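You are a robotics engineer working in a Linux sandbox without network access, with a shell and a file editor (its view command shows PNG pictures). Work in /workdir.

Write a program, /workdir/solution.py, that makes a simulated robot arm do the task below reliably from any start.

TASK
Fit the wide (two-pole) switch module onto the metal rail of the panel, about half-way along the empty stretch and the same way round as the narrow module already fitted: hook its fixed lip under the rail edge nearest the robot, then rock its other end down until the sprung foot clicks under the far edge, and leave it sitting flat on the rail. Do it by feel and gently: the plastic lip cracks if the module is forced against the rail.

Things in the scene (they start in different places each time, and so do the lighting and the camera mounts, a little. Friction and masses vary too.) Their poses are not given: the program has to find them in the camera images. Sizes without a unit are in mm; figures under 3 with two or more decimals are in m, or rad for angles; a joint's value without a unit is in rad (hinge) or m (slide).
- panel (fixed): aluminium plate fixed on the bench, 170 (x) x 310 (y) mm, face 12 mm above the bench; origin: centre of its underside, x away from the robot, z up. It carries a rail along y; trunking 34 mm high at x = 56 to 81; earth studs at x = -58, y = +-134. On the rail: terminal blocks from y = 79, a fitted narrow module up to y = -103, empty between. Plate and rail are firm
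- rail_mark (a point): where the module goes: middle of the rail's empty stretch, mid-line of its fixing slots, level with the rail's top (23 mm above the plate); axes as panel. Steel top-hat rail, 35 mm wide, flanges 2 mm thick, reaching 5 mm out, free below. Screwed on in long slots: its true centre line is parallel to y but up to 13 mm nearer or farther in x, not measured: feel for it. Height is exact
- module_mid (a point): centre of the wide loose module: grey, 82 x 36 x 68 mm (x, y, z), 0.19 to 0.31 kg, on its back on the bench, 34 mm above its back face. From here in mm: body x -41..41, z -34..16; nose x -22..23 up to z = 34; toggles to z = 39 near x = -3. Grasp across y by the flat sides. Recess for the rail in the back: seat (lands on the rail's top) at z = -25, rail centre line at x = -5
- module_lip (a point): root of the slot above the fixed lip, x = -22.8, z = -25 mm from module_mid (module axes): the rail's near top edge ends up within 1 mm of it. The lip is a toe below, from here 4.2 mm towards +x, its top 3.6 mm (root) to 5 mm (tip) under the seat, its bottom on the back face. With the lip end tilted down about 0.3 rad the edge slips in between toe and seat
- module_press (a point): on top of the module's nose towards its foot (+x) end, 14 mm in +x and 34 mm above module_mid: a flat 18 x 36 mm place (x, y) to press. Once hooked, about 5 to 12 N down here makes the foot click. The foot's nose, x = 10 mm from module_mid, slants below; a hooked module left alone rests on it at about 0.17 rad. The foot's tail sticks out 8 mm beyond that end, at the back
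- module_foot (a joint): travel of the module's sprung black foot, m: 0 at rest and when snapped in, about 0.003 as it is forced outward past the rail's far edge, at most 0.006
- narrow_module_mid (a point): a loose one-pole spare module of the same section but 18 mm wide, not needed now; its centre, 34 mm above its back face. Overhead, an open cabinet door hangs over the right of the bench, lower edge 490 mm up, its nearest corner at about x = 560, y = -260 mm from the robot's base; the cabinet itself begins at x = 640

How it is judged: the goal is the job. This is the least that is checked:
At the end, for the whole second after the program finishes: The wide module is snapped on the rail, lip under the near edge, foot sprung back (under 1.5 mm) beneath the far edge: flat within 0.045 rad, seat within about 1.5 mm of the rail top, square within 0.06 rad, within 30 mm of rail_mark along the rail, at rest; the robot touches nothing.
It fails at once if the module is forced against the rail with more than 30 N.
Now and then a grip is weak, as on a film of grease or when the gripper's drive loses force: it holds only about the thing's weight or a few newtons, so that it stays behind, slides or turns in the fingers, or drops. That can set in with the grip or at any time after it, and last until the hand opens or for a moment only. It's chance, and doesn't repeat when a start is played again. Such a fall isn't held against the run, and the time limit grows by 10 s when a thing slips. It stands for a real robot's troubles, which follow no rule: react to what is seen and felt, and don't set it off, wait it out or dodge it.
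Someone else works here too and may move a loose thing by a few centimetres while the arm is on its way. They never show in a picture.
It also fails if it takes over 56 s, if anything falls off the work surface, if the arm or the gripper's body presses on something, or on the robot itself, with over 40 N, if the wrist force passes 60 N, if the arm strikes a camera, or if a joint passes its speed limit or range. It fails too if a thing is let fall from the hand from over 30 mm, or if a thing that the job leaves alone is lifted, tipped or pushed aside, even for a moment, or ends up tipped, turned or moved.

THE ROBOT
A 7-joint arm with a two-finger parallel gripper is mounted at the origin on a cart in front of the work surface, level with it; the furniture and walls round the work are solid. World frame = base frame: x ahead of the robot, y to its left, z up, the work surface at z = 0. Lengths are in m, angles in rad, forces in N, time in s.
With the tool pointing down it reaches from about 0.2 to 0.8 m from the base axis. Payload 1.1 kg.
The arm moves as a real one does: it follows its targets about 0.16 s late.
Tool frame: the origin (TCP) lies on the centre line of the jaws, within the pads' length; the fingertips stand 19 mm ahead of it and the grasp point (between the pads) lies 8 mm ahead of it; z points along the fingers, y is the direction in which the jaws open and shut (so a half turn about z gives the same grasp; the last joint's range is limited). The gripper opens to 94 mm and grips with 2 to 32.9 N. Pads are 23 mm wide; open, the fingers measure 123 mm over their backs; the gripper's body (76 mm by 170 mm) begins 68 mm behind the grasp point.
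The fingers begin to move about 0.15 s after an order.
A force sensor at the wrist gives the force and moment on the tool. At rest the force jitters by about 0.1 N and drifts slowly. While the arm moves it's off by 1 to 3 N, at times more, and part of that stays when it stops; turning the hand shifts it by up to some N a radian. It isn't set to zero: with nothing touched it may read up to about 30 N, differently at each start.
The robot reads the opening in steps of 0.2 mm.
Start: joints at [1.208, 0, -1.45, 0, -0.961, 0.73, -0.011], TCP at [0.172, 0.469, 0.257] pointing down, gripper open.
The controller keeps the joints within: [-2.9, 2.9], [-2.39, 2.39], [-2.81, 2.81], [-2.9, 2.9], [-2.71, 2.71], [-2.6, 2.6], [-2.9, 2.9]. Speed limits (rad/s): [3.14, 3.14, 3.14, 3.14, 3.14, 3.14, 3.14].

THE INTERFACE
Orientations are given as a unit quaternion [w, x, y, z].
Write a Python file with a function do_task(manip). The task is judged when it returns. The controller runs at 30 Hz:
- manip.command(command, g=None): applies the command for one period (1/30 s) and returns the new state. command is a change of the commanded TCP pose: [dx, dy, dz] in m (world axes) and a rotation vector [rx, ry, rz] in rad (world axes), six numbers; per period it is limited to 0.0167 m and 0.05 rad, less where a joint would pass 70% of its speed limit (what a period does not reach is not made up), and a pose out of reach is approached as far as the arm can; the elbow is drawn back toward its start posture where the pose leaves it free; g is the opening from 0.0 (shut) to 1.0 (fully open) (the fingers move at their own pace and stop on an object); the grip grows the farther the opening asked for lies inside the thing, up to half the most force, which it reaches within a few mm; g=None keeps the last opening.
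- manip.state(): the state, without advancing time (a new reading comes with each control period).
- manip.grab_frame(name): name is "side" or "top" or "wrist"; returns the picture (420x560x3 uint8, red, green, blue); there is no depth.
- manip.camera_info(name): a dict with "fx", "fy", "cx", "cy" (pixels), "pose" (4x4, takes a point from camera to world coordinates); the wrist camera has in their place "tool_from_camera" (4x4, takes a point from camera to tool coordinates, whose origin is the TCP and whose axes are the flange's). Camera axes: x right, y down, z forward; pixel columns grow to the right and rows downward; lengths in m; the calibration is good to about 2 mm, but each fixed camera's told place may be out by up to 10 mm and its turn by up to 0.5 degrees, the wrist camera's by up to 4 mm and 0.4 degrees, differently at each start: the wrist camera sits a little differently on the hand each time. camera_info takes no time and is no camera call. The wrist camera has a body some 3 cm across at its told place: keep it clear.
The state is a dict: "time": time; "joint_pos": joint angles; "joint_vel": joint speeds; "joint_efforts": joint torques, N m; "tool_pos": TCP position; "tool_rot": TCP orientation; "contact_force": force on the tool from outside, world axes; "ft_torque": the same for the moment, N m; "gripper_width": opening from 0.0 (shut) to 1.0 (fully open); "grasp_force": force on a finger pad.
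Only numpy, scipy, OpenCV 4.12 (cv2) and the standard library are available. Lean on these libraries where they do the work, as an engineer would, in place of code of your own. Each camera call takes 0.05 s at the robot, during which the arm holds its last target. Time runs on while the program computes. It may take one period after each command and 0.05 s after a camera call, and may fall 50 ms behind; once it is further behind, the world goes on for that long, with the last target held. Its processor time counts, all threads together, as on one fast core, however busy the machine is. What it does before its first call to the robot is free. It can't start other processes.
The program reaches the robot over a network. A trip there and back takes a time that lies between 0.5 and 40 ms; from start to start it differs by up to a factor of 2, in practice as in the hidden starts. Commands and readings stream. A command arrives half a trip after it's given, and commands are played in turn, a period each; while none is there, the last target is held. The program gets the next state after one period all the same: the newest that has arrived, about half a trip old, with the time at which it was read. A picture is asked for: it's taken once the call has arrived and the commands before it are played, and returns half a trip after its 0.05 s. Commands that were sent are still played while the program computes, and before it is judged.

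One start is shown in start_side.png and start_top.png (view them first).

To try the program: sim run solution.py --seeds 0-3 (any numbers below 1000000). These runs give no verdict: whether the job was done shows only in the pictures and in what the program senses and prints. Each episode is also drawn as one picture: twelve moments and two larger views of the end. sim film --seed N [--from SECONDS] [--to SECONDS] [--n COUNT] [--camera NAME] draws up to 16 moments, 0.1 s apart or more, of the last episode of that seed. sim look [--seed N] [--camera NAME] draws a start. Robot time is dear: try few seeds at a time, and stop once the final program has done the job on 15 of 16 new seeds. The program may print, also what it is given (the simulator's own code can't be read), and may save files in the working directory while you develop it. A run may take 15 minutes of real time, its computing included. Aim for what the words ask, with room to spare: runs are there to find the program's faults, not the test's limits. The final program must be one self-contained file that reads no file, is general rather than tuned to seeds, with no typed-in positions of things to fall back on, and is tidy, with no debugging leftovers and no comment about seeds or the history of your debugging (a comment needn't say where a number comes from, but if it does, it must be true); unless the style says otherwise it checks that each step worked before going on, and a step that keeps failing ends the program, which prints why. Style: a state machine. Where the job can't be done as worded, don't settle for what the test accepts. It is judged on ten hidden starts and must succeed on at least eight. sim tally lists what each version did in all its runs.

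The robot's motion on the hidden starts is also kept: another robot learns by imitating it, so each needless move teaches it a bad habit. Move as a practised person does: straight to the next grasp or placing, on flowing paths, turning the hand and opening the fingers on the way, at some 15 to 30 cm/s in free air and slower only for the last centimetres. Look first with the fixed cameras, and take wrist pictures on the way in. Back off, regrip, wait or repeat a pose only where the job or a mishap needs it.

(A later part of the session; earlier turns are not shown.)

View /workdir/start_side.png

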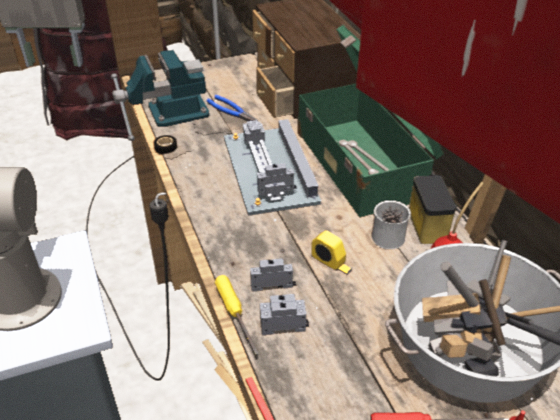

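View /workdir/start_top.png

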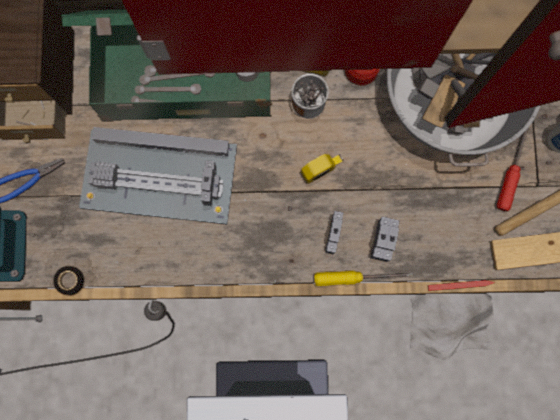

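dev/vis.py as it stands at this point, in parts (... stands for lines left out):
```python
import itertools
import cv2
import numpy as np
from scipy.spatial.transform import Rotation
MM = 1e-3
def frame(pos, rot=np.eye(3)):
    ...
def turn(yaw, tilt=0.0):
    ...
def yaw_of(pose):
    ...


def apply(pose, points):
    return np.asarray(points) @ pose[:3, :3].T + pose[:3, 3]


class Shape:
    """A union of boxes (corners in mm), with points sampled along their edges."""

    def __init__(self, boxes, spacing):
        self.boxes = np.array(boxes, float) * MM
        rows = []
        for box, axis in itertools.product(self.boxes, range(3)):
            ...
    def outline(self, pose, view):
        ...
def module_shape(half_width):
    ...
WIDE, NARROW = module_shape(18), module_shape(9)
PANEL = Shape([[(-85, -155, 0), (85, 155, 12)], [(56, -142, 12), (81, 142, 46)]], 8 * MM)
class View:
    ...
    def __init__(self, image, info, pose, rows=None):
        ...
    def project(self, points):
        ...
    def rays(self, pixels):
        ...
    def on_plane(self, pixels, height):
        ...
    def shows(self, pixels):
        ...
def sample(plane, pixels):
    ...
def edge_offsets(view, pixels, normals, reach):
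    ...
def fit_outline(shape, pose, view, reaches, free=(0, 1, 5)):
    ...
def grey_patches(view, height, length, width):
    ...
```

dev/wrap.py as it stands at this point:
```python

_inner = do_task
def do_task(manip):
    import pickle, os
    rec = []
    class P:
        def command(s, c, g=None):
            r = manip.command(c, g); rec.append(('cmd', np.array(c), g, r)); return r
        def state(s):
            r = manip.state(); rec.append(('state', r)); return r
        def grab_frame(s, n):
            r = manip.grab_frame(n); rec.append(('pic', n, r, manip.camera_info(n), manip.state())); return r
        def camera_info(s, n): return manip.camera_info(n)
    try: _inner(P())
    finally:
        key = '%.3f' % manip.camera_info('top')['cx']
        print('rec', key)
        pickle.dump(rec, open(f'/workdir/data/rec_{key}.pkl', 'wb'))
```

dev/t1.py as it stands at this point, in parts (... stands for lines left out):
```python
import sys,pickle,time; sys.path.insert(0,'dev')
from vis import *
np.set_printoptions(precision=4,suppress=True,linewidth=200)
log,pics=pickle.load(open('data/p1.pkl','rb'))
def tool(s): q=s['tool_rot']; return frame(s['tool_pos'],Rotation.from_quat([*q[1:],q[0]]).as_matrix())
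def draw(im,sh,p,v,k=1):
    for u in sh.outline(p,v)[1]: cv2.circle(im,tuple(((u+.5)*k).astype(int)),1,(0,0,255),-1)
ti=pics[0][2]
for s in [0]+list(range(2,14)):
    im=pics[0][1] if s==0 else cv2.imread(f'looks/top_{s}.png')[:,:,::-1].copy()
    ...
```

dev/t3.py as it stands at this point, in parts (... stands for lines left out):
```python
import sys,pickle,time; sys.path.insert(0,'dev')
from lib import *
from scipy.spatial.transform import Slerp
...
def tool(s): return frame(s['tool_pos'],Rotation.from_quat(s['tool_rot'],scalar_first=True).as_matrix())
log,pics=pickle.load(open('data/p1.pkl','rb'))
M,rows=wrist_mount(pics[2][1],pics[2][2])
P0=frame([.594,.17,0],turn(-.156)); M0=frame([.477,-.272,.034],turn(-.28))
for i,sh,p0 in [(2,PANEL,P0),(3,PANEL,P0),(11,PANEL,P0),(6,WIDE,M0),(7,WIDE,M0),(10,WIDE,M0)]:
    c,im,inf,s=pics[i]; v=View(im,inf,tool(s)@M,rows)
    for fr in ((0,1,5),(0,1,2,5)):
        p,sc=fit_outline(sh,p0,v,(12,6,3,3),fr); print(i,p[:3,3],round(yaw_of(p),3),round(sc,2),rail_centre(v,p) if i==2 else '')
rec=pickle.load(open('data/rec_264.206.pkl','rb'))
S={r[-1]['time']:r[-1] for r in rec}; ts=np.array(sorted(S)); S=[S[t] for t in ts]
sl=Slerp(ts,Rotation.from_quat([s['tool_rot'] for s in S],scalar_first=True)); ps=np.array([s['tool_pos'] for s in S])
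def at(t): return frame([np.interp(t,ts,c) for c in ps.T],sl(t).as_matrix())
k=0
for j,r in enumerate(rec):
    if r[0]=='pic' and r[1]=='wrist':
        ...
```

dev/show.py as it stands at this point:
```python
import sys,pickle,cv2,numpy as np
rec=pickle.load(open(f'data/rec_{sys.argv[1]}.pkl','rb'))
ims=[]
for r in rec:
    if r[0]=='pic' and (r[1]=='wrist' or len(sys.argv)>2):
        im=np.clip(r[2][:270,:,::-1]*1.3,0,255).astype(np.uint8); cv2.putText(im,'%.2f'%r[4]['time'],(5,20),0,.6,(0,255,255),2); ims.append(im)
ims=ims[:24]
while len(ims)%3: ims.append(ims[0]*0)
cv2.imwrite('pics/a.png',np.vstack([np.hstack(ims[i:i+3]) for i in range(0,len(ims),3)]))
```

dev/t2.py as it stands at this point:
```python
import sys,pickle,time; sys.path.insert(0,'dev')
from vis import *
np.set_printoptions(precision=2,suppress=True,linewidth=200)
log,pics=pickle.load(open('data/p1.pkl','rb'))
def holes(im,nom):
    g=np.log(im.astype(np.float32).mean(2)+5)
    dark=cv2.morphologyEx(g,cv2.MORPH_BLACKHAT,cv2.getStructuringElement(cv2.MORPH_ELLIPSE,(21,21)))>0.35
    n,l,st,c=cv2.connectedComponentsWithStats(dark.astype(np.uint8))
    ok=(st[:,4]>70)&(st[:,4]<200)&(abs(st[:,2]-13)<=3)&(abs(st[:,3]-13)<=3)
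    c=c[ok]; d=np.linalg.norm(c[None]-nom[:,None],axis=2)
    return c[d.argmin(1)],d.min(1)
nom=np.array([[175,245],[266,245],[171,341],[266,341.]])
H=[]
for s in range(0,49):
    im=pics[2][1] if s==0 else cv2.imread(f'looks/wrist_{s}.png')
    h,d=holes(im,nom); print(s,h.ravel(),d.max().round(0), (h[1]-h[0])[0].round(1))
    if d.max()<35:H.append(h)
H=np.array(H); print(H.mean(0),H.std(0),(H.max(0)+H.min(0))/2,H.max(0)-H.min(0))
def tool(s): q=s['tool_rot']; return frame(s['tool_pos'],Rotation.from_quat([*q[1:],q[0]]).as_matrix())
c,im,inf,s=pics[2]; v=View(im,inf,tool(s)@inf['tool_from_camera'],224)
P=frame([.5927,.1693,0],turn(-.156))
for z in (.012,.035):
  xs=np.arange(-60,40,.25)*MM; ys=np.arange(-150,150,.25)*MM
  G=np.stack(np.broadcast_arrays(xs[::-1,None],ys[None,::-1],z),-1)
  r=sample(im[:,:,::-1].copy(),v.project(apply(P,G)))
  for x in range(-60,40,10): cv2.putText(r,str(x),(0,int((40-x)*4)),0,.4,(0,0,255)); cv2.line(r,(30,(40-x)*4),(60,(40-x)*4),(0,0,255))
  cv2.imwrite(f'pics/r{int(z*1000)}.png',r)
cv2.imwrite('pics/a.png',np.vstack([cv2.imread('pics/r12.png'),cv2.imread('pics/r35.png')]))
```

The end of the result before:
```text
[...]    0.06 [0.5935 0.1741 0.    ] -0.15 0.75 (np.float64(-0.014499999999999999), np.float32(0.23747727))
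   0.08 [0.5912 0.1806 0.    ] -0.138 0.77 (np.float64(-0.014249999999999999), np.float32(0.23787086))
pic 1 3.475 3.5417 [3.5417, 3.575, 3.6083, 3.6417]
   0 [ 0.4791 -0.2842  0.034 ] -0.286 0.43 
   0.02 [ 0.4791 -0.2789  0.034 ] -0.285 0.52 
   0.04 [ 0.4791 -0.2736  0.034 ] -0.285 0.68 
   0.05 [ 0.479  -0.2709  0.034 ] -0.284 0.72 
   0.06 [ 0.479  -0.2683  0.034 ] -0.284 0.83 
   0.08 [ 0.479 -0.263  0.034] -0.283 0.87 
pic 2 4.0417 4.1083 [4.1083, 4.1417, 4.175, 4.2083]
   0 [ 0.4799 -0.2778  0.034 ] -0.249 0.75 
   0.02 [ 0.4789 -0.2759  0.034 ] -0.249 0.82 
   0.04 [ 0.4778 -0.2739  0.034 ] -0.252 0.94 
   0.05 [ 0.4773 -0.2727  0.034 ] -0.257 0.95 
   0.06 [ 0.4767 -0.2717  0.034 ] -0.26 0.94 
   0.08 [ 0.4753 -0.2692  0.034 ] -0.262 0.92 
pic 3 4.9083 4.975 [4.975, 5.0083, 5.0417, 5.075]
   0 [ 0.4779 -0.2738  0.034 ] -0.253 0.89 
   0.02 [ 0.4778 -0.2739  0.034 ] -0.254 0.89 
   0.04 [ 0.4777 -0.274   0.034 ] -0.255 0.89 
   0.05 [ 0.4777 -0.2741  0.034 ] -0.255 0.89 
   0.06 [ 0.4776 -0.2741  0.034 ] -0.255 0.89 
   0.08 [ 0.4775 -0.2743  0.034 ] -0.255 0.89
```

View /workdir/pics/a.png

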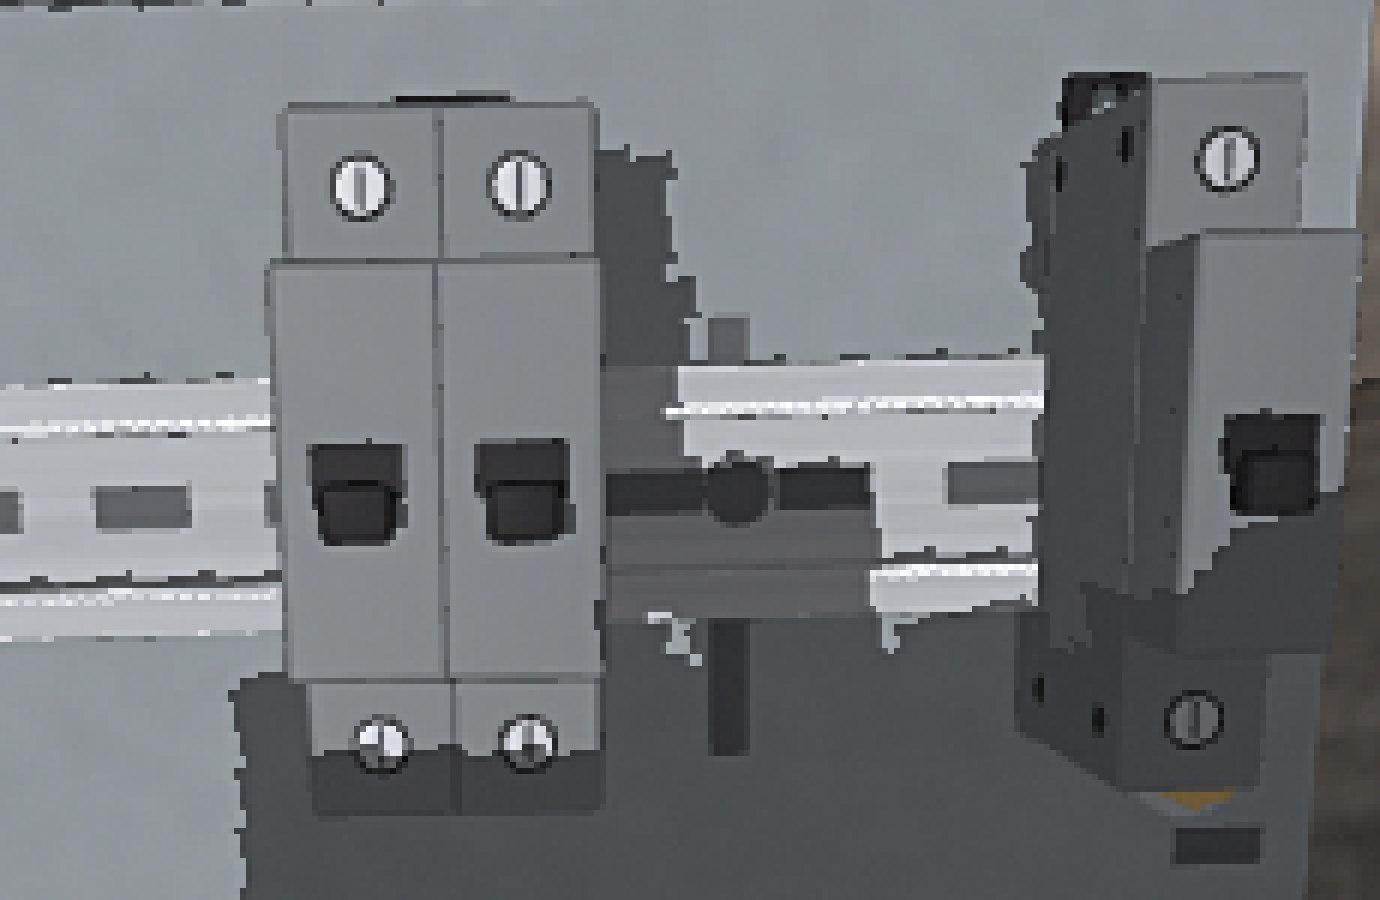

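```bash
cd /workdir; cat > solution.py <<'E'
"""Hook the wide switch module onto the panel's rail and rock it down until it clicks.

The top camera gives the rough layout; wrist pictures taken on the way in give the rail and the
module. The lip is then brought to the rail by feel. Each state of `Job` checks its own result and
names the next state; after any mishap the hand lets go, looks, and carries on from what it sees.

Lengths are in metres unless multiplied by MM. Poses are 4x4 matrices.
"""
import collections
import itertools

import cv2
import numpy as np
from scipy.spatial.transform import Rotation

MM = 1e-3
PERIOD = 1 / 30
CAMERA_TIME = 0.05
FULL_OPENING = 94 * MM
FINGERTIP = 19 * MM
HAND_DOWN = np.diag([-1.0, 1.0, -1.0])

# Panel axes.
RAIL_MARK = np.array([-22, -12, 35]) * MM
RAIL_WIDTH = 35 * MM

# Module axes.
MODULE_WIDTH = 36 * MM
MID_HEIGHT = 34 * MM
LIP = np.array([-22.8, 0, -25]) * MM
GRASP = np.array([1, 0, 3]) * MM
PRESS = np.array([16, 0, 34]) * MM
TOGGLES = np.array([-2, 0, 36]) * MM

# Tool axes: the four holes in the bracket that hides the lower half of the wrist picture.
BRACKET_HOLES = np.array([(-44.9, 13.3, -69.3), (-44.9, -6.7, -69.3),
                          (-26.8, 13.3, -77.6), (-26.8, -6.7, -77.6)]) * MM

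OPEN, SHUT = 64 * MM, 20 * MM
HOOK_TILT = 0.34
STANDOFF = 12 * MM      # lip root short of the rail's edge as the seat lands on it
FORCE_LIMIT = 20.0
MAX_VISITS = 5


# ------------------------------------------------------------------ geometry

def frame(pos, rot=np.eye(3)):
    pose = np.eye(4)
    pose[:3, :3], pose[:3, 3] = rot, pos
    return pose


def turn(yaw, tilt=0.0):
    """Rotation by `yaw` about the vertical, with the +x end raised by `tilt`."""
    return Rotation.from_euler("ZY", [yaw, -tilt]).as_matrix()


def yaw_of(pose):
    return np.arctan2(-pose[0, 1], pose[1, 1])


def tilt_of(pose):
    return np.arctan2(pose[2, 0], pose[2, 2])


def level(pose):
    return frame(pose[:3, 3], turn(yaw_of(pose)))


def raised(pose, height):
    return frame([0, 0, height]) @ pose


def apply(pose, points):
    return np.asarray(points) @ pose[:3, :3].T + pose[:3, 3]


def distance(a, b):
    return np.linalg.norm(a[:3, 3] - b[:3, 3])


class Shape:
    """A union of boxes (corners in mm), with points sampled along their edges."""

    def __init__(self, boxes, spacing):
        self.boxes = np.array(boxes, float) * MM
        axes, rows = np.eye(3), []
        for box, axis in itertools.product(self.boxes, range(3)):
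            a, b = (axis + 1) % 3, (axis + 2) % 3
            length = box[1, axis] - box[0, axis]
            count = max(1, round(length / spacing))
            for i, j, k in itertools.product((0, 1), (0, 1), range(count)):
                point = np.empty(3)
                point[[axis, a, b]] = box[0, axis] + (k + 0.5) / count * length, box[i, a], box[j, b]
                rows.append([point, axes[axis], axes[a] * (2 * i - 1), axes[b] * (2 * j - 1)])
        self.points, self.along, self.face_a, self.face_b = np.array(rows).transpose(1, 0, 2)

    def first_hit(self, eye, rays):
        """Multiple of each ray at which it enters the shape; infinite for a miss."""
        cuts = (self.boxes - eye)[None] / (rays[:, None, None] + 1e-12)
        enter, leave = cuts.min(2).max(2), cuts.max(2).min(2)
        return np.where(enter < leave, enter, np.inf).min(1)

    def outline(self, pose, view):
        """World points on the visible silhouette, their pixels and their outward image normals."""
        inverse = np.linalg.inv(pose)
        eye = apply(inverse, view.pose[:3, 3])
        sight = eye - self.points
        rim = ((self.face_a * sight).sum(1) > 0) != ((self.face_b * sight).sum(1) > 0)
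        points = self.points[rim]
        pixels, ahead, outside = (view.project(apply(pose, points + shift * MM))
                                  for shift in (0, self.along[rim], (self.face_a + self.face_b)[rim]))
        normals = (ahead - pixels)[:, ::-1] * [1, -1]
        normals *= np.sign((normals * (outside - pixels)).sum(1))[:, None]
        normals /= np.linalg.norm(normals, axis=1)[:, None] + 1e-12
        clear = np.isinf(self.first_hit(eye, view.rays(pixels + 2 * normals) @ inverse[:3, :3].T))
        keep = clear & view.shows(pixels)
        return apply(pose, points[keep]), pixels[keep], normals[keep]


PANEL = Shape([[(-85, -155, 0), (85, 155, 12)], [(56, -142, 12), (81, 142, 46)]], 8 * MM)
MODULE = Shape([[(-40.7, -17.7, -34), (40.7, 17.7, 16)], [(-22, -17.7, 16), (23, 17.7, 34)],
                [(40.7, -7, -34), (49, 7, -29)]], 4 * MM)


def face_markings():
    """Points and directions of the lines on the module's face: screw rings, toggles, the seam."""
    rows = []
    for y in (-9, 9):
        for x, angle in itertools.product((-31.5, 31.5), np.arange(12) * np.pi / 6):
            c, s = np.cos(angle), np.sin(angle)
            rows.append([(x + 3.7 * c, y + 3.7 * s, 16), (-s, c, 0)])
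        for t in (-3, 0, 3):
            rows += [[(3, y + t, 34), (0, 1, 0)], [(-7, y + t, 37), (0, 1, 0)],
                     [(t - 2, y - 4.7, 35), (1, 0, 0)], [(t - 2, y + 4.7, 35), (1, 0, 0)]]
    rows += [[(x, 0, 34 if abs(x) < 22 else 16), (1, 0, 0)] for x in range(-36, 37, 4)]
    points, along = np.array(rows).transpose(1, 0, 2)
    upper = MODULE.points[:, 2] > 15 * MM
    return np.vstack([points * MM, MODULE.points[upper]]), np.vstack([along, MODULE.along[upper]])


FACE_POINTS, FACE_ALONG = face_markings()


# ------------------------------------------------------------------ vision

class View:
    """A picture with its camera model. Blueness, log(blue / red), is much the same in light and
    shade, and sets the grey parts off from the wooden bench."""

    def __init__(self, image, info, pose):
        self.pose = np.array(pose)
        self.focal = np.array([info["fx"], info["fy"]])
        self.centre = np.array([info["cx"], info["cy"]])
        image = image.astype(np.float32)
        smooth = cv2.GaussianBlur(image, (0, 0), 0.8) + 3
        self.blueness = np.log(smooth[..., 2] / smooth[..., 0])
        self.brightness = np.log(cv2.cvtColor(image, cv2.COLOR_RGB2GRAY) + 5)

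    def project(self, points):
        local = (points - self.pose[:3, 3]) @ self.pose[:3, :3]
        return local[..., :2] / local[..., 2:] * self.focal + self.centre

    def rays(self, pixels):
        flat = (np.atleast_2d(pixels) - self.centre) / self.focal
        return np.c_[flat, np.ones(len(flat))] @ self.pose[:3, :3].T

    def on_plane(self, pixels, height):
        rays = self.rays(pixels)
        return self.pose[:3, 3] + rays * ((height - self.pose[2, 3]) / rays[:, 2:])

    def shows(self, pixels):
        return ((pixels > 3) & (pixels < np.array(self.blueness.shape[::-1]) - 4)).all(-1)

    def dark_spots(self, size, depth):
        """Centres and box sizes of the dark spots less than `size` pixels across."""
        dark = cv2.morphologyEx(self.brightness, cv2.MORPH_BLACKHAT, np.ones((size, size))) > depth
        dark = cv2.morphologyEx(dark.astype(np.uint8), cv2.MORPH_OPEN, np.ones((3, 3)))
        _, _, stats, centres = cv2.connectedComponentsWithStats(dark)
        solid = stats[:, 4] > 0.4 * stats[:, 2] * stats[:, 3]
        return centres[solid], stats[solid, 2:4]


def sample(plane, pixels):
    return cv2.remap(plane, pixels.astype(np.float32), None, cv2.INTER_LINEAR, borderMode=cv2.BORDER_REPLICATE)


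def wrist_mount(image, info):
    """The wrist camera's pose on the hand, corrected from the bracket's holes where they show,
    and the number of picture rows that the hand leaves clear."""
    view = View(image, info, info["tool_from_camera"])
    expected = view.project(BRACKET_HOLES)
    centres, sizes = view.dark_spots(17, 0.35)
    centres = centres[(np.abs(sizes - 13) <= 3).all(1)]
    if len(centres) >= 3:
        rays = view.rays(centres[np.linalg.norm(centres - expected[:, None], axis=2).argmin(1)])
        across = np.eye(3) - rays[:, :, None] * rays[:, None] / (rays ** 2).sum(1)[:, None, None]
        for use in map(list, [range(4), *itertools.combinations(range(4), 3)]):
            lhs, rhs = np.vstack(across[use]), (across[use] @ BRACKET_HOLES[use, :, None]).ravel()
            eye = np.linalg.lstsq(lhs, rhs, rcond=None)[0]
            if np.abs(lhs @ eye - rhs).max() < 0.3 * MM and np.abs(eye - view.pose[:3, 3]).max() < 7 * MM:
                view.pose[:3, 3] = eye
                return view.pose, int(view.project(BRACKET_HOLES)[0, 1]) - 33
    return view.pose, int(expected[0, 1]) - 50


def edge_offsets(view, pixels, normals, reach):
    """Distance along each normal to the clearest step from grey to wood, and whether there is one."""
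    steps = np.arange(-reach - 2, reach + 2.1, 0.5)
    profile = sample(view.blueness, pixels[:, None] + steps[:, None] * normals[:, None])
    profile = np.maximum(profile, np.median(profile[:, -1]) - 0.05)
    drop = (profile[:, :-8] + profile[:, 2:-6] - profile[:, 6:-2] - profile[:, 8:]) / 2
    steps = steps[4:-4]
    best = np.argmax(drop * (1 - 0.3 * (steps / reach) ** 2), axis=1)
    peak = drop[np.arange(len(best)), best]
    weight = np.maximum(drop - 0.6 * peak[:, None], 0) * (np.abs(steps - steps[best, None]) <= 2)
    return weight @ steps / (weight.sum(1) + 1e-9), peak > 0.04


def fit_outline(shape, pose, view, reaches, turning=True):
    """Slide and turn a shape on the bench until its silhouette lies on the picture's.
    Returns its pose and the share of the silhouette that agrees."""
    count = 3 if turning else 2
    for reach in reaches:
        points, pixels, normals = shape.outline(pose, view)
        if len(points) < 10:
            return pose, 0.0
        offsets, found = edge_offsets(view, pixels, normals, reach)
        motions = [(MM, 0, 0), (0, MM, 0), np.cross((0, 0, 0.02), points - pose[:3, 3])][:count]
        jacobian = np.stack([((view.project(points + m) - pixels) * normals).sum(1) for m in motions], 1)
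        step, misses = np.zeros(3), offsets
        for scale in (reach, reach / 2, reach / 3):
            weighted = jacobian.T * found / (1 + (misses / scale) ** 2) ** 2
            step[:count] = np.linalg.solve(weighted @ jacobian + 0.05 * np.eye(count), weighted @ offsets)
            misses = offsets - jacobian @ step[:count]
        pose = frame(pose[:3, 3] + [step[0] * MM, step[1] * MM, 0], turn(0.02 * step[2]) @ pose[:3, :3])
    return pose, np.mean(found & (np.abs(misses) < 1.5))


def grey_patches(view, height, length, width):
    """Poses of the patches bluer than the bench whose extents along x and y are in the given ranges."""
    bench = np.percentile(view.blueness[::4, ::4], 35)
    poses = []
    for margin in np.arange(0.06, 0.28, 0.035):
        mask = cv2.morphologyEx((view.blueness > bench + margin).astype(np.uint8), cv2.MORPH_OPEN, np.ones((3, 3)))
        for contour in cv2.findContours(mask, cv2.RETR_LIST, cv2.CHAIN_APPROX_SIMPLE)[0]:
            if len(contour) < 4 or cv2.contourArea(contour) < 200:
                continue
            centre, size, angle = cv2.minAreaRect(view.on_plane(contour[:, 0], height)[:, :2].astype(np.float32))
            for (along, across), yaw in ((size, angle), (size[::-1], angle - 90)):
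                known = any(np.hypot(*(pose[:2, 3] - centre)) < 5 * MM for pose in poses)
                if length[0] < along < length[1] and width[0] < across < width[1] and not known:
                    poses.append(frame([*centre, height], turn(np.radians((yaw + 90) % 180 - 90))))
    return poses


def best_fit(fits):
    return max(fits, key=lambda fit: fit[1], default=(None, 0.0))


def module_on_bench(view, expected):
    """The wide module standing on the bench, at or near where it is expected, in a wrist picture."""
    fit = fit_outline(MODULE, expected, view, (16, 8, 4, 3))
    if fit[1] > 0.8:
        return fit
    patches = grey_patches(view, MID_HEIGHT, (0.04, 0.13), (0.028, 0.1))
    starts = patches + [frame(patch[:3, 3], expected[:3, :3]) for patch in patches]
    return best_fit([fit] + [fit_outline(MODULE, start, view, (16, 8, 4, 3)) for start in starts])


def rail_near_edge(view, panel):
    """Frame on the rail's near top edge, half-way along the empty stretch, and its contrast.
    The rail shows as a step up in brightness and, one rail width on, a step down."""
    step = 0.25 * MM
    xs = RAIL_MARK[0] + np.arange(-140, 141) * step
    ys = RAIL_MARK[1] + np.arange(-68, 69, 2) * MM
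    grid = np.stack(np.broadcast_arrays(xs[:, None], ys, RAIL_MARK[2]), -1)
    strip = sample(view.brightness, view.project(apply(panel, grid)))
    rise = np.clip(strip[6:] - strip[:-6], -0.25, 0.25).mean(1)
    width = round(RAIL_WIDTH / step)
    contrast = np.sqrt(np.maximum(rise[:-width], 0) * np.maximum(-rise[width:], 0))
    best = contrast.argmax()
    return panel @ frame([xs[best + 3], *RAIL_MARK[1:]]), contrast[best]


class FaceFinder:
    """Finds the wide module face up on any background, level or tilted: its pair of black toggles
    proposes poses, and the lines on its face choose among them."""

    DIRECTIONS = 8

    def __init__(self, view):
        self.view = view
        gx, gy = (cv2.Sobel(view.brightness, cv2.CV_32F, *order) / 8 for order in ((1, 0), (0, 1)))
        maps = []
        for angle in np.arange(self.DIRECTIONS) * np.pi / self.DIRECTIONS:
            c, s = float(np.cos(angle)), float(np.sin(angle))
            maps.append(np.clip((np.abs(gy * c - gx * s) - np.abs(gx * c + gy * s)) / 0.06, 0, 1))
        self.lines = cv2.GaussianBlur(np.vstack(maps), (0, 0), 1.0)

    def score(self, guesses):
        """Line support for rows of (x, y, z of the toggles, yaw, tilt), all close to each other."""
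        rots = Rotation.from_euler("ZY", guesses[:, 3:] * [1, -1]).as_matrix()
        middle = self.pose(guesses.mean(0))
        eye = apply(np.linalg.inv(middle), self.view.pose[:3, 3])
        seen = MODULE.first_hit(eye, FACE_POINTS - eye) > 0.998
        points = FACE_POINTS[seen]
        here, ahead = (self.view.project(apply(middle, points + d * MM)) for d in (0, FACE_ALONG[seen]))
        direction = np.round(np.arctan2(*(ahead - here).T[::-1]) / np.pi * self.DIRECTIONS) % self.DIRECTIONS
        pixels = self.view.project((points - TOGGLES) @ rots.transpose(0, 2, 1) + guesses[:, None, :3])
        shown = self.view.shows(pixels)
        pixels[..., 1] += direction * len(self.view.brightness)
        return (sample(self.lines, pixels) * shown).sum(1) / (shown.sum(1) + 0.3 * (~shown).sum(1))

    @staticmethod
    def pose(guess):
        return frame(guess[:3], turn(*guess[3:])) @ frame(-TOGGLES)

    def refine(self, guess, random):
        sight = guess[:3] - self.view.pose[:3, 3]
        sight /= np.linalg.norm(sight)
        for spread in (1, 0.8, 0.6, 0.4, 0.25, 0.15):
            guesses = guess + spread * random.normal(size=(150, 5)) * [MM, MM, 0, 0.025, 0.04]
            guesses[:, :3] += spread * random.normal(size=(150, 1)) * 5 * MM * sight
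            guess = guesses[np.argsort(self.score(guesses))[-8:]].mean(0)
        return self.pose(guess), self.score(guess[None])[0]

    def find(self):
        centres, sizes = self.view.dark_spots(25, 0.5)
        centres = centres[((sizes > 7) & (sizes < 32)).all(1)]
        starts = []
        for pair in itertools.combinations(centres, 2):
            guesses = []
            for height in np.arange(60, 118, 4) * MM:
                a, b = self.view.on_plane(np.array(pair), height)
                if abs(np.linalg.norm(a - b) - 18 * MM) < 2 * MM:
                    yaw = np.arctan2(b[1] - a[1], b[0] - a[0]) % np.pi - np.pi / 2
                    guesses += [[*(a + b) / 2, yaw + d, 0] for d in (-0.06, -0.03, 0, 0.03, 0.06)]
            for tilt in np.arange(-0.6, 0.61, 0.05) if guesses else ():
                tilted = np.array(guesses) + [0, 0, 0, 0, tilt]
                scores = self.score(tilted)
                starts.append((scores.max(), tilted[scores.argmax()]))
        starts.sort(key=lambda start: -start[0])
        random = np.random.default_rng(0)
        return best_fit(self.refine(guess, random) for _, guess in starts[:4])


class GripWatch:
    """Remembers how the held module's foot end looks to the wrist camera, to tell if it has slipped."""

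    SEARCH = 12

    def __init__(self, view, module):
        rows, columns = view.brightness.shape
        mask = np.zeros((rows, columns), np.uint8)
        for box in MODULE.boxes:
            corners = view.project(apply(module, list(itertools.product(*box.T))))
            cv2.fillConvexPoly(mask, cv2.convexHull(np.round(corners).astype(np.int32)), 1)
        x, y, w, h = cv2.boundingRect(mask)
        self.window = np.s_[y:y + h, x:x + w]
        self.mask = cv2.erode(mask, np.ones((3, 3)))[self.window].astype(np.float32)
        self.pattern = view.brightness[self.window]

    def change(self, view):
        """How many pixels the module has shifted, and how well it still matches."""
        rows, columns = self.window
        margin = self.SEARCH
        padded = cv2.copyMakeBorder(view.brightness, *[margin] * 4, cv2.BORDER_REPLICATE)
        area = padded[rows.start:rows.stop + 2 * margin, columns.start:columns.stop + 2 * margin]
        match = np.nan_to_num(cv2.matchTemplate(area, self.pattern, cv2.TM_CCOEFF_NORMED, mask=self.mask), posinf=0)
        _, likeness, _, place = cv2.minMaxLoc(match)
        return np.hypot(*(np.array(place) - margin)), likeness


# ------------------------------------------------------------------ motion

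class Arm:
    """Streams target poses to the robot and keeps its readings."""

    def __init__(self, manip):
        self.manip = manip
        self.states = [manip.state()]
        self.target = self.pose()
        self.velocity = np.zeros(3)
        self.opening = FULL_OPENING
        self.mount = None

    def pose(self, index=-1):
        state = self.states[index]
        return frame(state["tool_pos"], Rotation.from_quat(state["tool_rot"], scalar_first=True).as_matrix())

    def force(self, first=-2, last=None):
        return np.mean([state["contact_force"] for state in self.states[first:last]], axis=0)

    def width(self):
        return self.states[-1]["gripper_width"] * FULL_OPENING

    def squeeze(self, count=1):
        return max(state["grasp_force"] for state in self.states[-count:])

    def step(self, target):
        shift = target[:3, 3] - self.target[:3, 3]
        spin = Rotation.from_matrix(target[:3, :3] @ self.target[:3, :3].T).as_rotvec()
        self.states.append(self.manip.command(np.r_[shift, spin], self.opening / FULL_OPENING))
        self.target, self.velocity = target, shift / PERIOD

    def follow(self, targets, until=lambda: False):
        """Play the targets; True if `until` cut them short."""
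        for target in targets:
            self.step(target)
            if until():
                return True
        return False

    def hold(self, seconds, until=lambda: False):
        return self.follow([self.target] * round(seconds / PERIOD), until)

    def halt(self):
        """Draw the target back to where the hand is, which takes the load off a contact."""
        start, gap = self.target, self.pose()[:3, 3] - self.target[:3, 3]
        count = int(np.linalg.norm(gap) / (12 * MM)) + 1
        self.follow(frame(gap * (i + 1) / count) @ start for i in range(count))
        self.velocity = np.zeros(3)

    def jolt(self):
        """Recent change of the wrist force, free of the sensor's slow drift."""
        return self.force() - self.force(-12, -5)

    def bumped(self):
        return np.linalg.norm(self.jolt()) > 9

    def route(self, poses, speed=0.28, end_speed=0.0, rounding=0.06, accel=0.7):
        """Targets, one per period, that flow on from the present motion past the poses to the last."""
        if np.linalg.norm(self.velocity) > 0.03:
            poses = [frame(self.velocity * 0.1) @ self.target, *poses]
        poses = np.array([self.target, *poses])
        start = self.target[:3, :3]
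        nodes = np.c_[poses[:, :3, 3], Rotation.from_matrix(poses[:, :3, :3] @ start.T).as_rotvec()]
        metric = np.array([1, 1, 1, 0.15, 0.15, 0.15])
        legs = np.linalg.norm(np.diff(nodes, axis=0) * metric, axis=1) + 1e-9

        u = np.linspace(0, 1, 25)[1:, None]
        path = [nodes[:1]]
        for i in range(1, len(nodes) - 1):
            a = nodes[i] + min(rounding / legs[i - 1], 0.98 if i == 1 else 0.49) * (nodes[i - 1] - nodes[i])
            b = nodes[i] + min(rounding / legs[i], 0.98 if i == len(legs) - 1 else 0.49) * (nodes[i + 1] - nodes[i])
            path.append(path[-1][-1] + u * (a - path[-1][-1]))
            path.append((1 - u) ** 2 * a + 2 * u * (1 - u) * nodes[i] + u ** 2 * b)
        path.append(path[-1][-1] + u * (nodes[-1] - path[-1][-1]))
        path = np.vstack(path)

        moves = np.diff(path, axis=0) * metric
        lengths = np.linalg.norm(moves, axis=1) + 1e-9
        bend = 2 * np.linalg.norm(np.diff(moves / lengths[:, None], axis=0), axis=1) / (lengths[1:] + lengths[:-1])
        speeds = np.r_[np.linalg.norm(self.velocity), np.minimum(speed, np.sqrt(2 * accel / (bend + 1e-9))), end_speed]
        for i in range(len(lengths)):
            speeds[i + 1] = min(speeds[i + 1], np.sqrt(speeds[i] ** 2 + 2 * accel * lengths[i]))
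        for i in reversed(range(len(lengths))):
            speeds[i] = min(speeds[i], np.sqrt(speeds[i + 1] ** 2 + 2 * accel * lengths[i]))
        times = np.r_[0, np.cumsum(2 * lengths / (speeds[1:] + speeds[:-1] + 1e-9))]
        ticks = np.linspace(0, times[-1], int(np.ceil(times[-1] / PERIOD)) + 1)[1:]
        samples = np.stack([np.interp(ticks, times, column) for column in path.T], 1)
        return [frame(s[:3], rot @ start) for s, rot in zip(samples, Rotation.from_rotvec(samples[:, 3:]).as_matrix())]

    def fly_to(self, waypoint, onward, rounding):
        """Head past `waypoint` for the poses beyond, and return, still moving, on coming level with it."""
        targets = self.route([waypoint, *onward], rounding=rounding)
        self.follow(targets[:np.argmin([distance(target, waypoint) for target in targets]) + 1])

    def feel_down(self, lowest, speed, threshold):
        """Lower the hand until something pushes back; False if it passes `lowest` untouched."""
        while self.target[2, 3] > lowest:
            self.step(raised(self.target, -speed * PERIOD))
            if self.jolt()[2] > threshold:
                return True
        return False

    def look(self):
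        """A wrist picture, placed where the hand was at the start of the camera call."""
        image, info = self.manip.grab_frame("wrist"), self.manip.camera_info("wrist")
        self.states.append(self.manip.state())
        gap = self.states[-1]["time"] - self.states[-2]["time"]
        share = 1 - CAMERA_TIME / max(gap, CAMERA_TIME)
        before, after = self.pose(-2), self.pose(-1)
        spin = Rotation.from_matrix(after[:3, :3] @ before[:3, :3].T).as_rotvec()
        hand = frame(before[:3, 3] + share * (after - before)[:3, 3],
                     Rotation.from_rotvec(share * spin).as_matrix() @ before[:3, :3])
        if self.mount is None:
            self.mount, self.clear_rows = wrist_mount(image, info)
        return View(image[:self.clear_rows], info, hand @ self.mount)


# ------------------------------------------------------------------ the job

class GiveUp(Exception):
    """The job cannot go on; the message says why."""


class Job:
    """Each state is a method that returns the next state, or None once the module is fitted."""

    def __init__(self, manip):
        self.manip = manip
        self.arm = Arm(manip)
        self.panel = None       # poses in the world
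        self.edge = None
        self.module = None
        self.held = None        # the tool's pose in the module's axes
        self.watch = None
        self.free_force = None  # wrist reading just before the rail is touched
        self.standoff = STANDOFF
        self.misses = 0
        self.trouble = "none"

    def run(self):
        visits = collections.Counter()
        state = self.survey
        try:
            while state:
                visits[state] += 1
                if visits[state] > MAX_VISITS:
                    raise GiveUp(f"'{state.__name__}' keeps failing; last trouble: {self.trouble}")
                state = state()
            print("Done: the module is snapped on the rail.")
        except GiveUp as reason:
            print(f"Stopped: {reason}")

    def mishap(self, trouble, state):
        self.trouble = trouble
        print(f"{self.arm.states[-1]['time']:.1f} s: {trouble}; next: {state.__name__}")
        return state

    # Poses and senses shared by the states.

    def grasp_pose(self):
        return self.module @ frame(GRASP, HAND_DOWN)

    def sight_pose(self):
        """Hand pose from which the wrist camera sees the whole module."""
        return level(self.module) @ frame([-0.07, 0, 0.10], HAND_DOWN)

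    def hand_at(self, x, z, tilt):
        """Hand pose that puts the lip's root at (x, z) from the rail's near edge."""
        return self.edge @ frame([x, 0, z], turn(0, tilt)) @ frame(-LIP) @ self.held

    def lip_of(self, module):
        return np.linalg.inv(self.edge) @ module @ frame(LIP)

    def module_in_hand(self):
        return self.arm.pose() @ np.linalg.inv(self.held)

    def lip(self):
        """Measured (x, z) of the held lip's root from the rail's near edge."""
        return self.lip_of(self.module_in_hand())[[0, 2], 3]

    def rail_force(self):
        """(x, z) force of the rail on the module."""
        return (self.edge[:3, :3].T @ (self.arm.force() - self.free_force))[[0, 2]]

    def dropped(self):
        return self.arm.width() < MODULE_WIDTH - 5 * MM

    def slipped(self):
        shift, likeness = self.watch.change(self.arm.look())
        return shift > 2.9 or likeness < 0.6 or self.dropped()

    # States.

    def survey(self):
        """Find the panel and the wide module with the top camera."""
        info = self.manip.camera_info("top")
        view = View(self.manip.grab_frame("top"), info, info["pose"])
        self.panel, panel_fit = best_fit(fit_outline(PANEL, raised(patch, -0.012), view, (6, 3, 3))
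                                         for patch in grey_patches(view, 0.012, (0.15, 0.21), (0.28, 0.35)))
        self.module, module_fit = best_fit(fit_outline(MODULE, patch, view, (5, 3, 3))
                                           for patch in grey_patches(view, MID_HEIGHT, (0.07, 0.11), (0.028, 0.07))
                                           if np.hypot(*patch[:2, 3]) < 0.75)
        if panel_fit < 0.45 or module_fit < 0.5:
            return self.mishap("the top camera does not show both panel and module", self.survey)
        return self.pass_panel

    def pass_panel(self):
        """Measure the rail with the wrist camera while swinging past it towards the module."""
        viewpoint = self.panel @ frame([-0.085 - 0.015 * self.misses, -0.02, 0.18], HAND_DOWN)
        onward = [] if self.misses else [self.sight_pose()]
        self.arm.opening = OPEN
        self.arm.fly_to(viewpoint, onward, rounding=0.1)
        view = self.arm.look()
        panel, fit = fit_outline(PANEL, self.panel, view, (28, 14, 6, 3, 3))
        edge, contrast = rail_near_edge(view, panel)
        if fit < 0.45 or contrast < 0.03:
            self.misses += 1
            return self.mishap("the rail is not clear in the wrist picture", self.pass_panel)
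        self.panel, self.edge, self.misses = panel, edge, 0
        return self.sight_module

    def sight_module(self):
        """Find the module afresh on the way in: it may have been moved."""
        self.arm.fly_to(self.sight_pose(), [raised(self.grasp_pose(), 0.07)], rounding=0.05)
        module, fit = module_on_bench(self.arm.look(), self.module)
        if fit < 0.65:
            return self.mishap("the module is not where it was seen", self.inspect)
        self.module = module
        return self.reach

    def reach(self):
        """Bring the open fingers down round the module, with a last look just above it."""
        self.arm.opening = OPEN
        above = self.grasp_pose() @ frame([0, 0, -0.075])
        if self.module[2, 3] < MID_HEIGHT + MM:
            self.arm.follow(self.arm.route([above, self.grasp_pose()], speed=0.2, rounding=0.03),
                            until=lambda: self.arm.target[2, 3] < above[2, 3] - 0.015)
            module, fit = fit_outline(MODULE, self.module, self.arm.look(), (10, 5, 3), turning=False)
            if fit < 0.6 or distance(module, self.module) > 9 * MM:
                self.arm.halt()
                return self.mishap("the module has been moved", self.inspect)
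            self.module = module
            targets = self.arm.route([self.grasp_pose()], speed=0.15)
        else:
            targets = self.arm.route([above, self.grasp_pose()], speed=0.15, rounding=0.03)
        if self.arm.follow(targets, until=self.arm.bumped):
            self.arm.halt()
            return self.mishap("the fingers met something", self.inspect)
        return self.grasp

    def grasp(self):
        """Close the fingers and note how the module sits in them."""
        self.arm.opening = SHUT
        self.arm.hold(0.9, until=lambda: self.arm.squeeze() > 14)
        self.arm.hold(0.07)
        if abs(self.arm.width() - MODULE_WIDTH) > 3 * MM:
            return self.mishap("the fingers did not close on the module's sides", self.release)
        view = self.arm.look()
        module, fit = fit_outline(MODULE, self.module, view, (8, 4, 3), turning=False)
        if fit > 0.7 and self.module[2, 3] < MID_HEIGHT + MM:
            self.module = module
        x, _, z = apply(np.linalg.inv(self.module), self.arm.pose()[:3, 3])
        self.held = frame([x, 0, z], HAND_DOWN)
        self.watch = GripWatch(view, self.module_in_hand())
        return self.carry

    def carry(self):
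        """Lift, swing over the parts in between and come down tilted, checking the grip on the way."""
        start = self.arm.target
        hover = self.hand_at(-self.standoff, 6 * MM, HOOK_TILT)
        near = distance(start, hover) < 0.06
        waypoints = [raised(start, 0.04 if near else 0.11), raised(hover, 0.035 if near else 0.09), hover]
        targets = self.arm.route(waypoints, end_speed=0.01)
        lifted = np.argmax([target[2, 3] > start[2, 3] + (0.025 if near else 0.04) for target in targets])
        for leg in np.split(np.array(targets), [lifted + 1, (lifted + len(targets)) // 2]):
            self.arm.follow(leg, until=lambda: self.dropped() or self.arm.bumped())
            if self.dropped():
                self.module = level(self.module_in_hand())
                self.module[2, 3] = MID_HEIGHT
                return self.mishap("the module fell out of the fingers", self.release)
            if self.arm.bumped():
                self.arm.halt()
                return self.mishap("the module caught on something", self.set_down)
            if self.slipped():
                return self.mishap("the module slipped in the fingers", self.set_down)
        return self.land

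    def land(self):
        """Lower the tilted module until its seat rests on the rail's near edge."""
        touched = self.arm.feel_down(self.hand_at(-self.standoff, -11 * MM, HOOK_TILT)[2, 3], 0.009, 2.0)
        self.free_force = self.arm.force(-12, -5)
        height = self.lip()[1]
        self.arm.halt()
        self.module = self.module_in_hand()
        if self.slipped():
            return self.mishap("the module slipped as it met the rail", self.release)
        if not touched or not -7.5 * MM < height < 2 * MM:
            self.standoff += 6 * MM if height > 0 else -6 * MM
            return self.mishap("the seat did not land on the rail's edge", self.carry)
        return self.hook

    def hook(self):
        """Slide up along the seat until the rail's edge is felt at the root of the lip."""
        along = np.array([np.cos(HOOK_TILT), np.sin(HOOK_TILT)])
        normal = np.array([-along[1], along[0]])
        start = self.lip()
        spot = start + [0, 1.0 * MM]
        self.arm.step(self.hand_at(*spot, HOOK_TILT))
        for _ in range(round(4 / PERIOD)):
            force = self.rail_force()
            stopped = -force @ along > 3.5 + 0.4 * abs(force @ normal)
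            if stopped or self.lip()[1] > 4 * MM or np.linalg.norm(force) > FORCE_LIMIT:
                break
            give = np.clip((force @ normal - 1.0) * 0.7 * MM, -0.004, 0.004)
            spot += (along * 0.009 + normal * give) * PERIOD
            self.arm.step(self.hand_at(*spot, HOOK_TILT))
        self.module = self.module_in_hand()
        if not stopped or self.slipped():
            self.arm.halt()
            return self.mishap("the lip found no firm stop", self.release)
        return self.rock

    def rock(self):
        """Turn the module flat about its lip, keeping it pushed home and bearing down for the click."""
        tilt = tilt_of(self.lip_of(self.arm.target @ np.linalg.inv(self.held)))
        spot = self.lip() + np.array([1.0, -1.5]) * MM
        flat_time = 0.0
        while flat_time < 2.5:
            force, height = self.rail_force(), self.lip()[1]
            if np.linalg.norm(force) > FORCE_LIMIT or height < -5 * MM:
                break
            if flat_time > 0.3 and force[1] > 7 and height < 0.9 * MM:
                break
            tilt = max(0.0, tilt - 0.24 * PERIOD)
            flat_time += PERIOD * (tilt == 0)
            bear = np.interp(tilt, [0.15, 0.27], [9, 3]) + min(6, 6 * flat_time)
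            spot += np.clip((force - [-3, bear]) * 0.6 * MM, -0.004, 0.005) * PERIOD
            self.arm.step(self.hand_at(*spot, tilt))
        self.arm.halt()
        self.module = self.module_in_hand()
        return self.release

    def set_down(self):
        """Put a badly held module back where it was picked up, to take a new grip."""
        home = self.module @ self.held
        if np.linalg.norm((self.arm.target - home)[:2, 3]) > 0.02:
            over = raised(home, 0.13)
            lifted = raised(self.arm.target, over[2, 3] - self.arm.target[2, 3])
            if self.arm.follow(self.arm.route([lifted, over, raised(home, 0.04)], end_speed=0.03), until=self.dropped):
                self.module = level(self.module_in_hand())
                self.module[2, 3] = MID_HEIGHT
                return self.mishap("the module fell out of the fingers", self.release)
        else:
            self.arm.halt()
            self.arm.follow(self.arm.route([raised(home, min(0.04, (self.arm.target - home)[2, 3]))]))
        self.arm.feel_down(home[2, 3], 0.025, 5.0)
        self.arm.halt()
        return self.release

    def release(self):
        """Open the fingers."""
        self.arm.opening = OPEN
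        if self.arm.width() > MODULE_WIDTH - 5 * MM:
            self.arm.hold(0.8, until=lambda: self.arm.width() > OPEN - 10 * MM)
        return self.inspect

    def inspect(self):
        """Draw the hand up and back, see how the module lies and decide what is left to do."""
        viewpoint = frame(np.array([(0, 0, 0), (-0.03, 0, 0.06), (0.04, 0, 0.08)])[self.misses % 3]) @ self.sight_pose()
        rise = max(0.0, min(0.05, viewpoint[2, 3] - self.arm.target[2, 3]))
        self.arm.follow(self.arm.route([self.arm.target @ frame([0, 0, -rise]), viewpoint], speed=0.22))
        self.arm.hold(0.2)
        view = self.arm.look()
        standing = frame([*self.module[:2, 3], MID_HEIGHT], turn(yaw_of(self.module)))
        module, fit = module_on_bench(view, standing)
        if fit < 0.75:
            module, fit = FaceFinder(view).find()
            if fit < 0.35:
                self.misses += 1
                return self.mishap("the module is not to be seen face up", self.inspect)
        self.module, self.misses = module, 0

        lip = self.lip_of(module)
        hooked = (np.abs(lip[:3, 3]) < np.array([4, 28, 3]) * MM).all() and abs(yaw_of(lip)) < 0.1
        if hooked and abs(tilt_of(lip)) < 0.045:
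            return None
        if hooked and 0 < tilt_of(lip) < 0.26:
            return self.mishap("the module is hooked but has not clicked", self.press)
        return self.mishap("the module is loose", self.reach)

    def press(self):
        """Put the closed fingertips on the hooked module's nose, to rock it down from there."""
        lip = self.lip_of(self.module)
        self.edge = self.edge @ frame([lip[0, 3], lip[1, 3], 0])
        self.held = frame(PRESS + [0, 0, FINGERTIP], HAND_DOWN)
        touch = self.hand_at(0, 0, tilt_of(lip))
        self.arm.opening = 0.0
        self.arm.follow(self.arm.route([raised(touch, 0.04), raised(touch, 8 * MM)], speed=0.15, end_speed=0.01))
        touched = self.arm.feel_down(touch[2, 3] - 8 * MM, 0.009, 2.0)
        self.free_force = self.arm.force(-12, -5)
        if not touched:
            return self.mishap("the fingertips did not meet the module", self.inspect)
        self.held[2, 3] += self.lip()[1]
        return self.rock


def do_task(manip):
    Job(manip).run()
E
cat > dev/wrap.py <<'E'

import pickle
np.set_printoptions(precision=1,suppress=True,linewidth=200)
_T=[None]; _rec=[]
def _d(p): return '(%.1f %.1f %.1f y%.3f t%.3f)'%(*(p[:3,3]*1e3),yaw_of(p),tilt_of(p)) if p is not None else 'None'
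def _wrapstate(n):
    f=getattr(Job,n)
    def g(self):
        _T[0]=self; _rec.append(('mark',n,self.arm.states[-1])); i0=len(self.arm.states); self.cur=n
        r=f(self); x=''
        if n in('land','hook','rock','press'):
            F=np.array([s['contact_force'] for s in self.arm.states[i0-1:]])-self.free_force
            x='lip %s F %s peak %.1f'%(self.lip()*1e3,self.rail_force(),np.linalg.norm(F,axis=1).max())
        if n in('survey','sight_module','reach','grasp'): x=_d(self.module)
        if n=='survey': x+=_d(self.panel)
        if n=='grasp' and self.held is not None: x+=str(self.held[:3,3]*1e3)
        if n=='pass_panel': x=_d(self.edge)+' mount %s %d'%((self.arm.mount-self.manip.camera_info('wrist')['tool_from_camera'])[:3,3]*1e3,self.arm.clear_rows)
        if n=='inspect': x='lip '+_d(self.lip_of(self.module))
        print('  [%.1f] %s %s | %s'%(self.arm.states[-1]['time'],n,x,' '.join(_sc))); _sc.clear()
        return r
    g.__name__=n; setattr(Job,n,g)
_sc=[]
for _n in 'survey pass_panel sight_module reach grasp carry land hook rock set_down release inspect press'.split(): _wrapstate(_n)
def _spy(f,tag):
    def g(*a,**k):
        r=f(*a,**k)
        if tag=='o' and _T[0].cur in('survey','inspect','sight_module'): return r
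        _sc.append(tag+('%.1f/%.2f'%r if tag=='w' else '%.2f'%r[1])); return r
    return g
fit_outline=_spy(fit_outline,'o'); rail_near_edge=_spy(rail_near_edge,'r'); best_fit=_spy(best_fit,'b'); module_on_bench=_spy(module_on_bench,'m'); GripWatch.change=_spy(GripWatch.change,'w')
_inner = do_task
FAULT=None
def do_task(manip):
    class P:
        def command(s, c, g=None):
            if FAULT: g=FAULT(_T[0],g)
            r = manip.command(c, g); _rec.append(('cmd', np.array(c), g, r)); return r
        def state(s):
            r = manip.state(); _rec.append(('state', r)); return r
        def grab_frame(s, n):
            r = manip.grab_frame(n); _rec.append(('pic', n, r, manip.camera_info(n), manip.state())); return r
        def camera_info(s, n): return manip.camera_info(n)
    try: _inner(P())
    finally:
        key = '%.3f' % manip.camera_info('top')['cx']
        print('rec', key)
        pickle.dump(_rec, open(f'/workdir/data/rec_{key}.pkl', 'wb'))
E
cat > dev/t4.py <<'E'
import sys,pickle,time; sys.path.insert(0,'.')
from solution import *
np.set_printoptions(precision=4,suppress=True,linewidth=200)
def tool(s): return frame(s['tool_pos'],Rotation.from_quat(s['tool_rot'],scalar_first=True).as_matrix())
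log,pics=pickle.load(open('data/p1.pkl','rb'))
M,rows=wrist_mount(pics[2][1],pics[2][2]); print(M,rows)
rec=[r for r in pickle.load(open('data/rec_264.206.pkl','rb')) if r[0]=='pic' and r[1]=='wrist']
out=[]
for im,inf,s in [pics[6][1:],pics[7][1:],rec[-1][2:],pics[2][1:]]:
    v=View(im[:rows],inf,tool(s)@M); t=time.time(); p,sc=FaceFinder(v).find(); print(time.time()-t,sc)
    o=cv2.resize(im[:rows,150:500,::-1],None,fx=2.4,fy=2.4)
    if p is not None:
        print(p[:3,3],yaw_of(p),tilt_of(p)); e=frame([.5949,.1716,0],turn(-.157))@frame([-.0139-.0175,-.012,.035]); print((np.linalg.inv(e)@p@frame(LIP))[:3,3])
        for u in v.project(apply(p,FACE_POINTS)): cv2.circle(o,tuple(((u+.5-[150,0])*2.4).astype(int)),1,(0,0,255),-1)
    out.append(o)
cv2.imwrite('pics/a.png',np.vstack([np.hstack(out[:2]),np.hstack(out[2:])]))
vs=[View(r[2][:rows],r[3],tool(r[4])@M) for r in rec]
w=GripWatch(vs[4],frame([.4778,-.2735,.034],turn(-.286))); print([np.round(w.change(v),2) for v in vs[2:]])
for s in range(49):
    im=pics[2][1] if s==0 else cv2.imread(f'looks/wrist_{s}.png')[:,:,::-1]
    m,r=wrist_mount(im,pics[2][2])
    if np.allclose(m,pics[2][2]['tool_from_camera']): print('nomount',s)
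E
python3 dev/t4.py
```

View /workdir/pics/a.png

```text
[[-0.0006  0.9662  0.2578 -0.0722]
 [-1.     -0.0007  0.0002 -0.0074]
 [ 0.0004 -0.2578  0.9662 -0.1318]
 [ 0.      0.      0.      1.    ]] 223
0.10497760772705078 0.42361966646634613
[ 0.4787 -0.2652  0.048 ] -0.3305649596845748 -0.11569650060061905
[-0.0402 -0.4331 -0.0092]
0.08592033386230469 0.1975843341948708
[ 0.4714 -0.4292  0.0557] 1.5378929287763652 -0.607353325711456
[ 0.0075 -0.6335  0.0132]
0.13548541069030762 0.7241151025690185
[0.582  0.1499 0.0578] -0.1673200135746311 -0.027805497649951678
[-0.0014 -0.0112 -0.0016]
0.01350092887878418 0.0
[array([3.16, 0.25]), array([4.  , 0.92]), array([0., 1.]), array([0.  , 0.94]), array([0.  , 0.89]), array([0.  , 0.89]), array([0. , 0.9]), array([0. , 0.8]), array([3.  , 0.88]), array([2.24, 0.3 ])]
```

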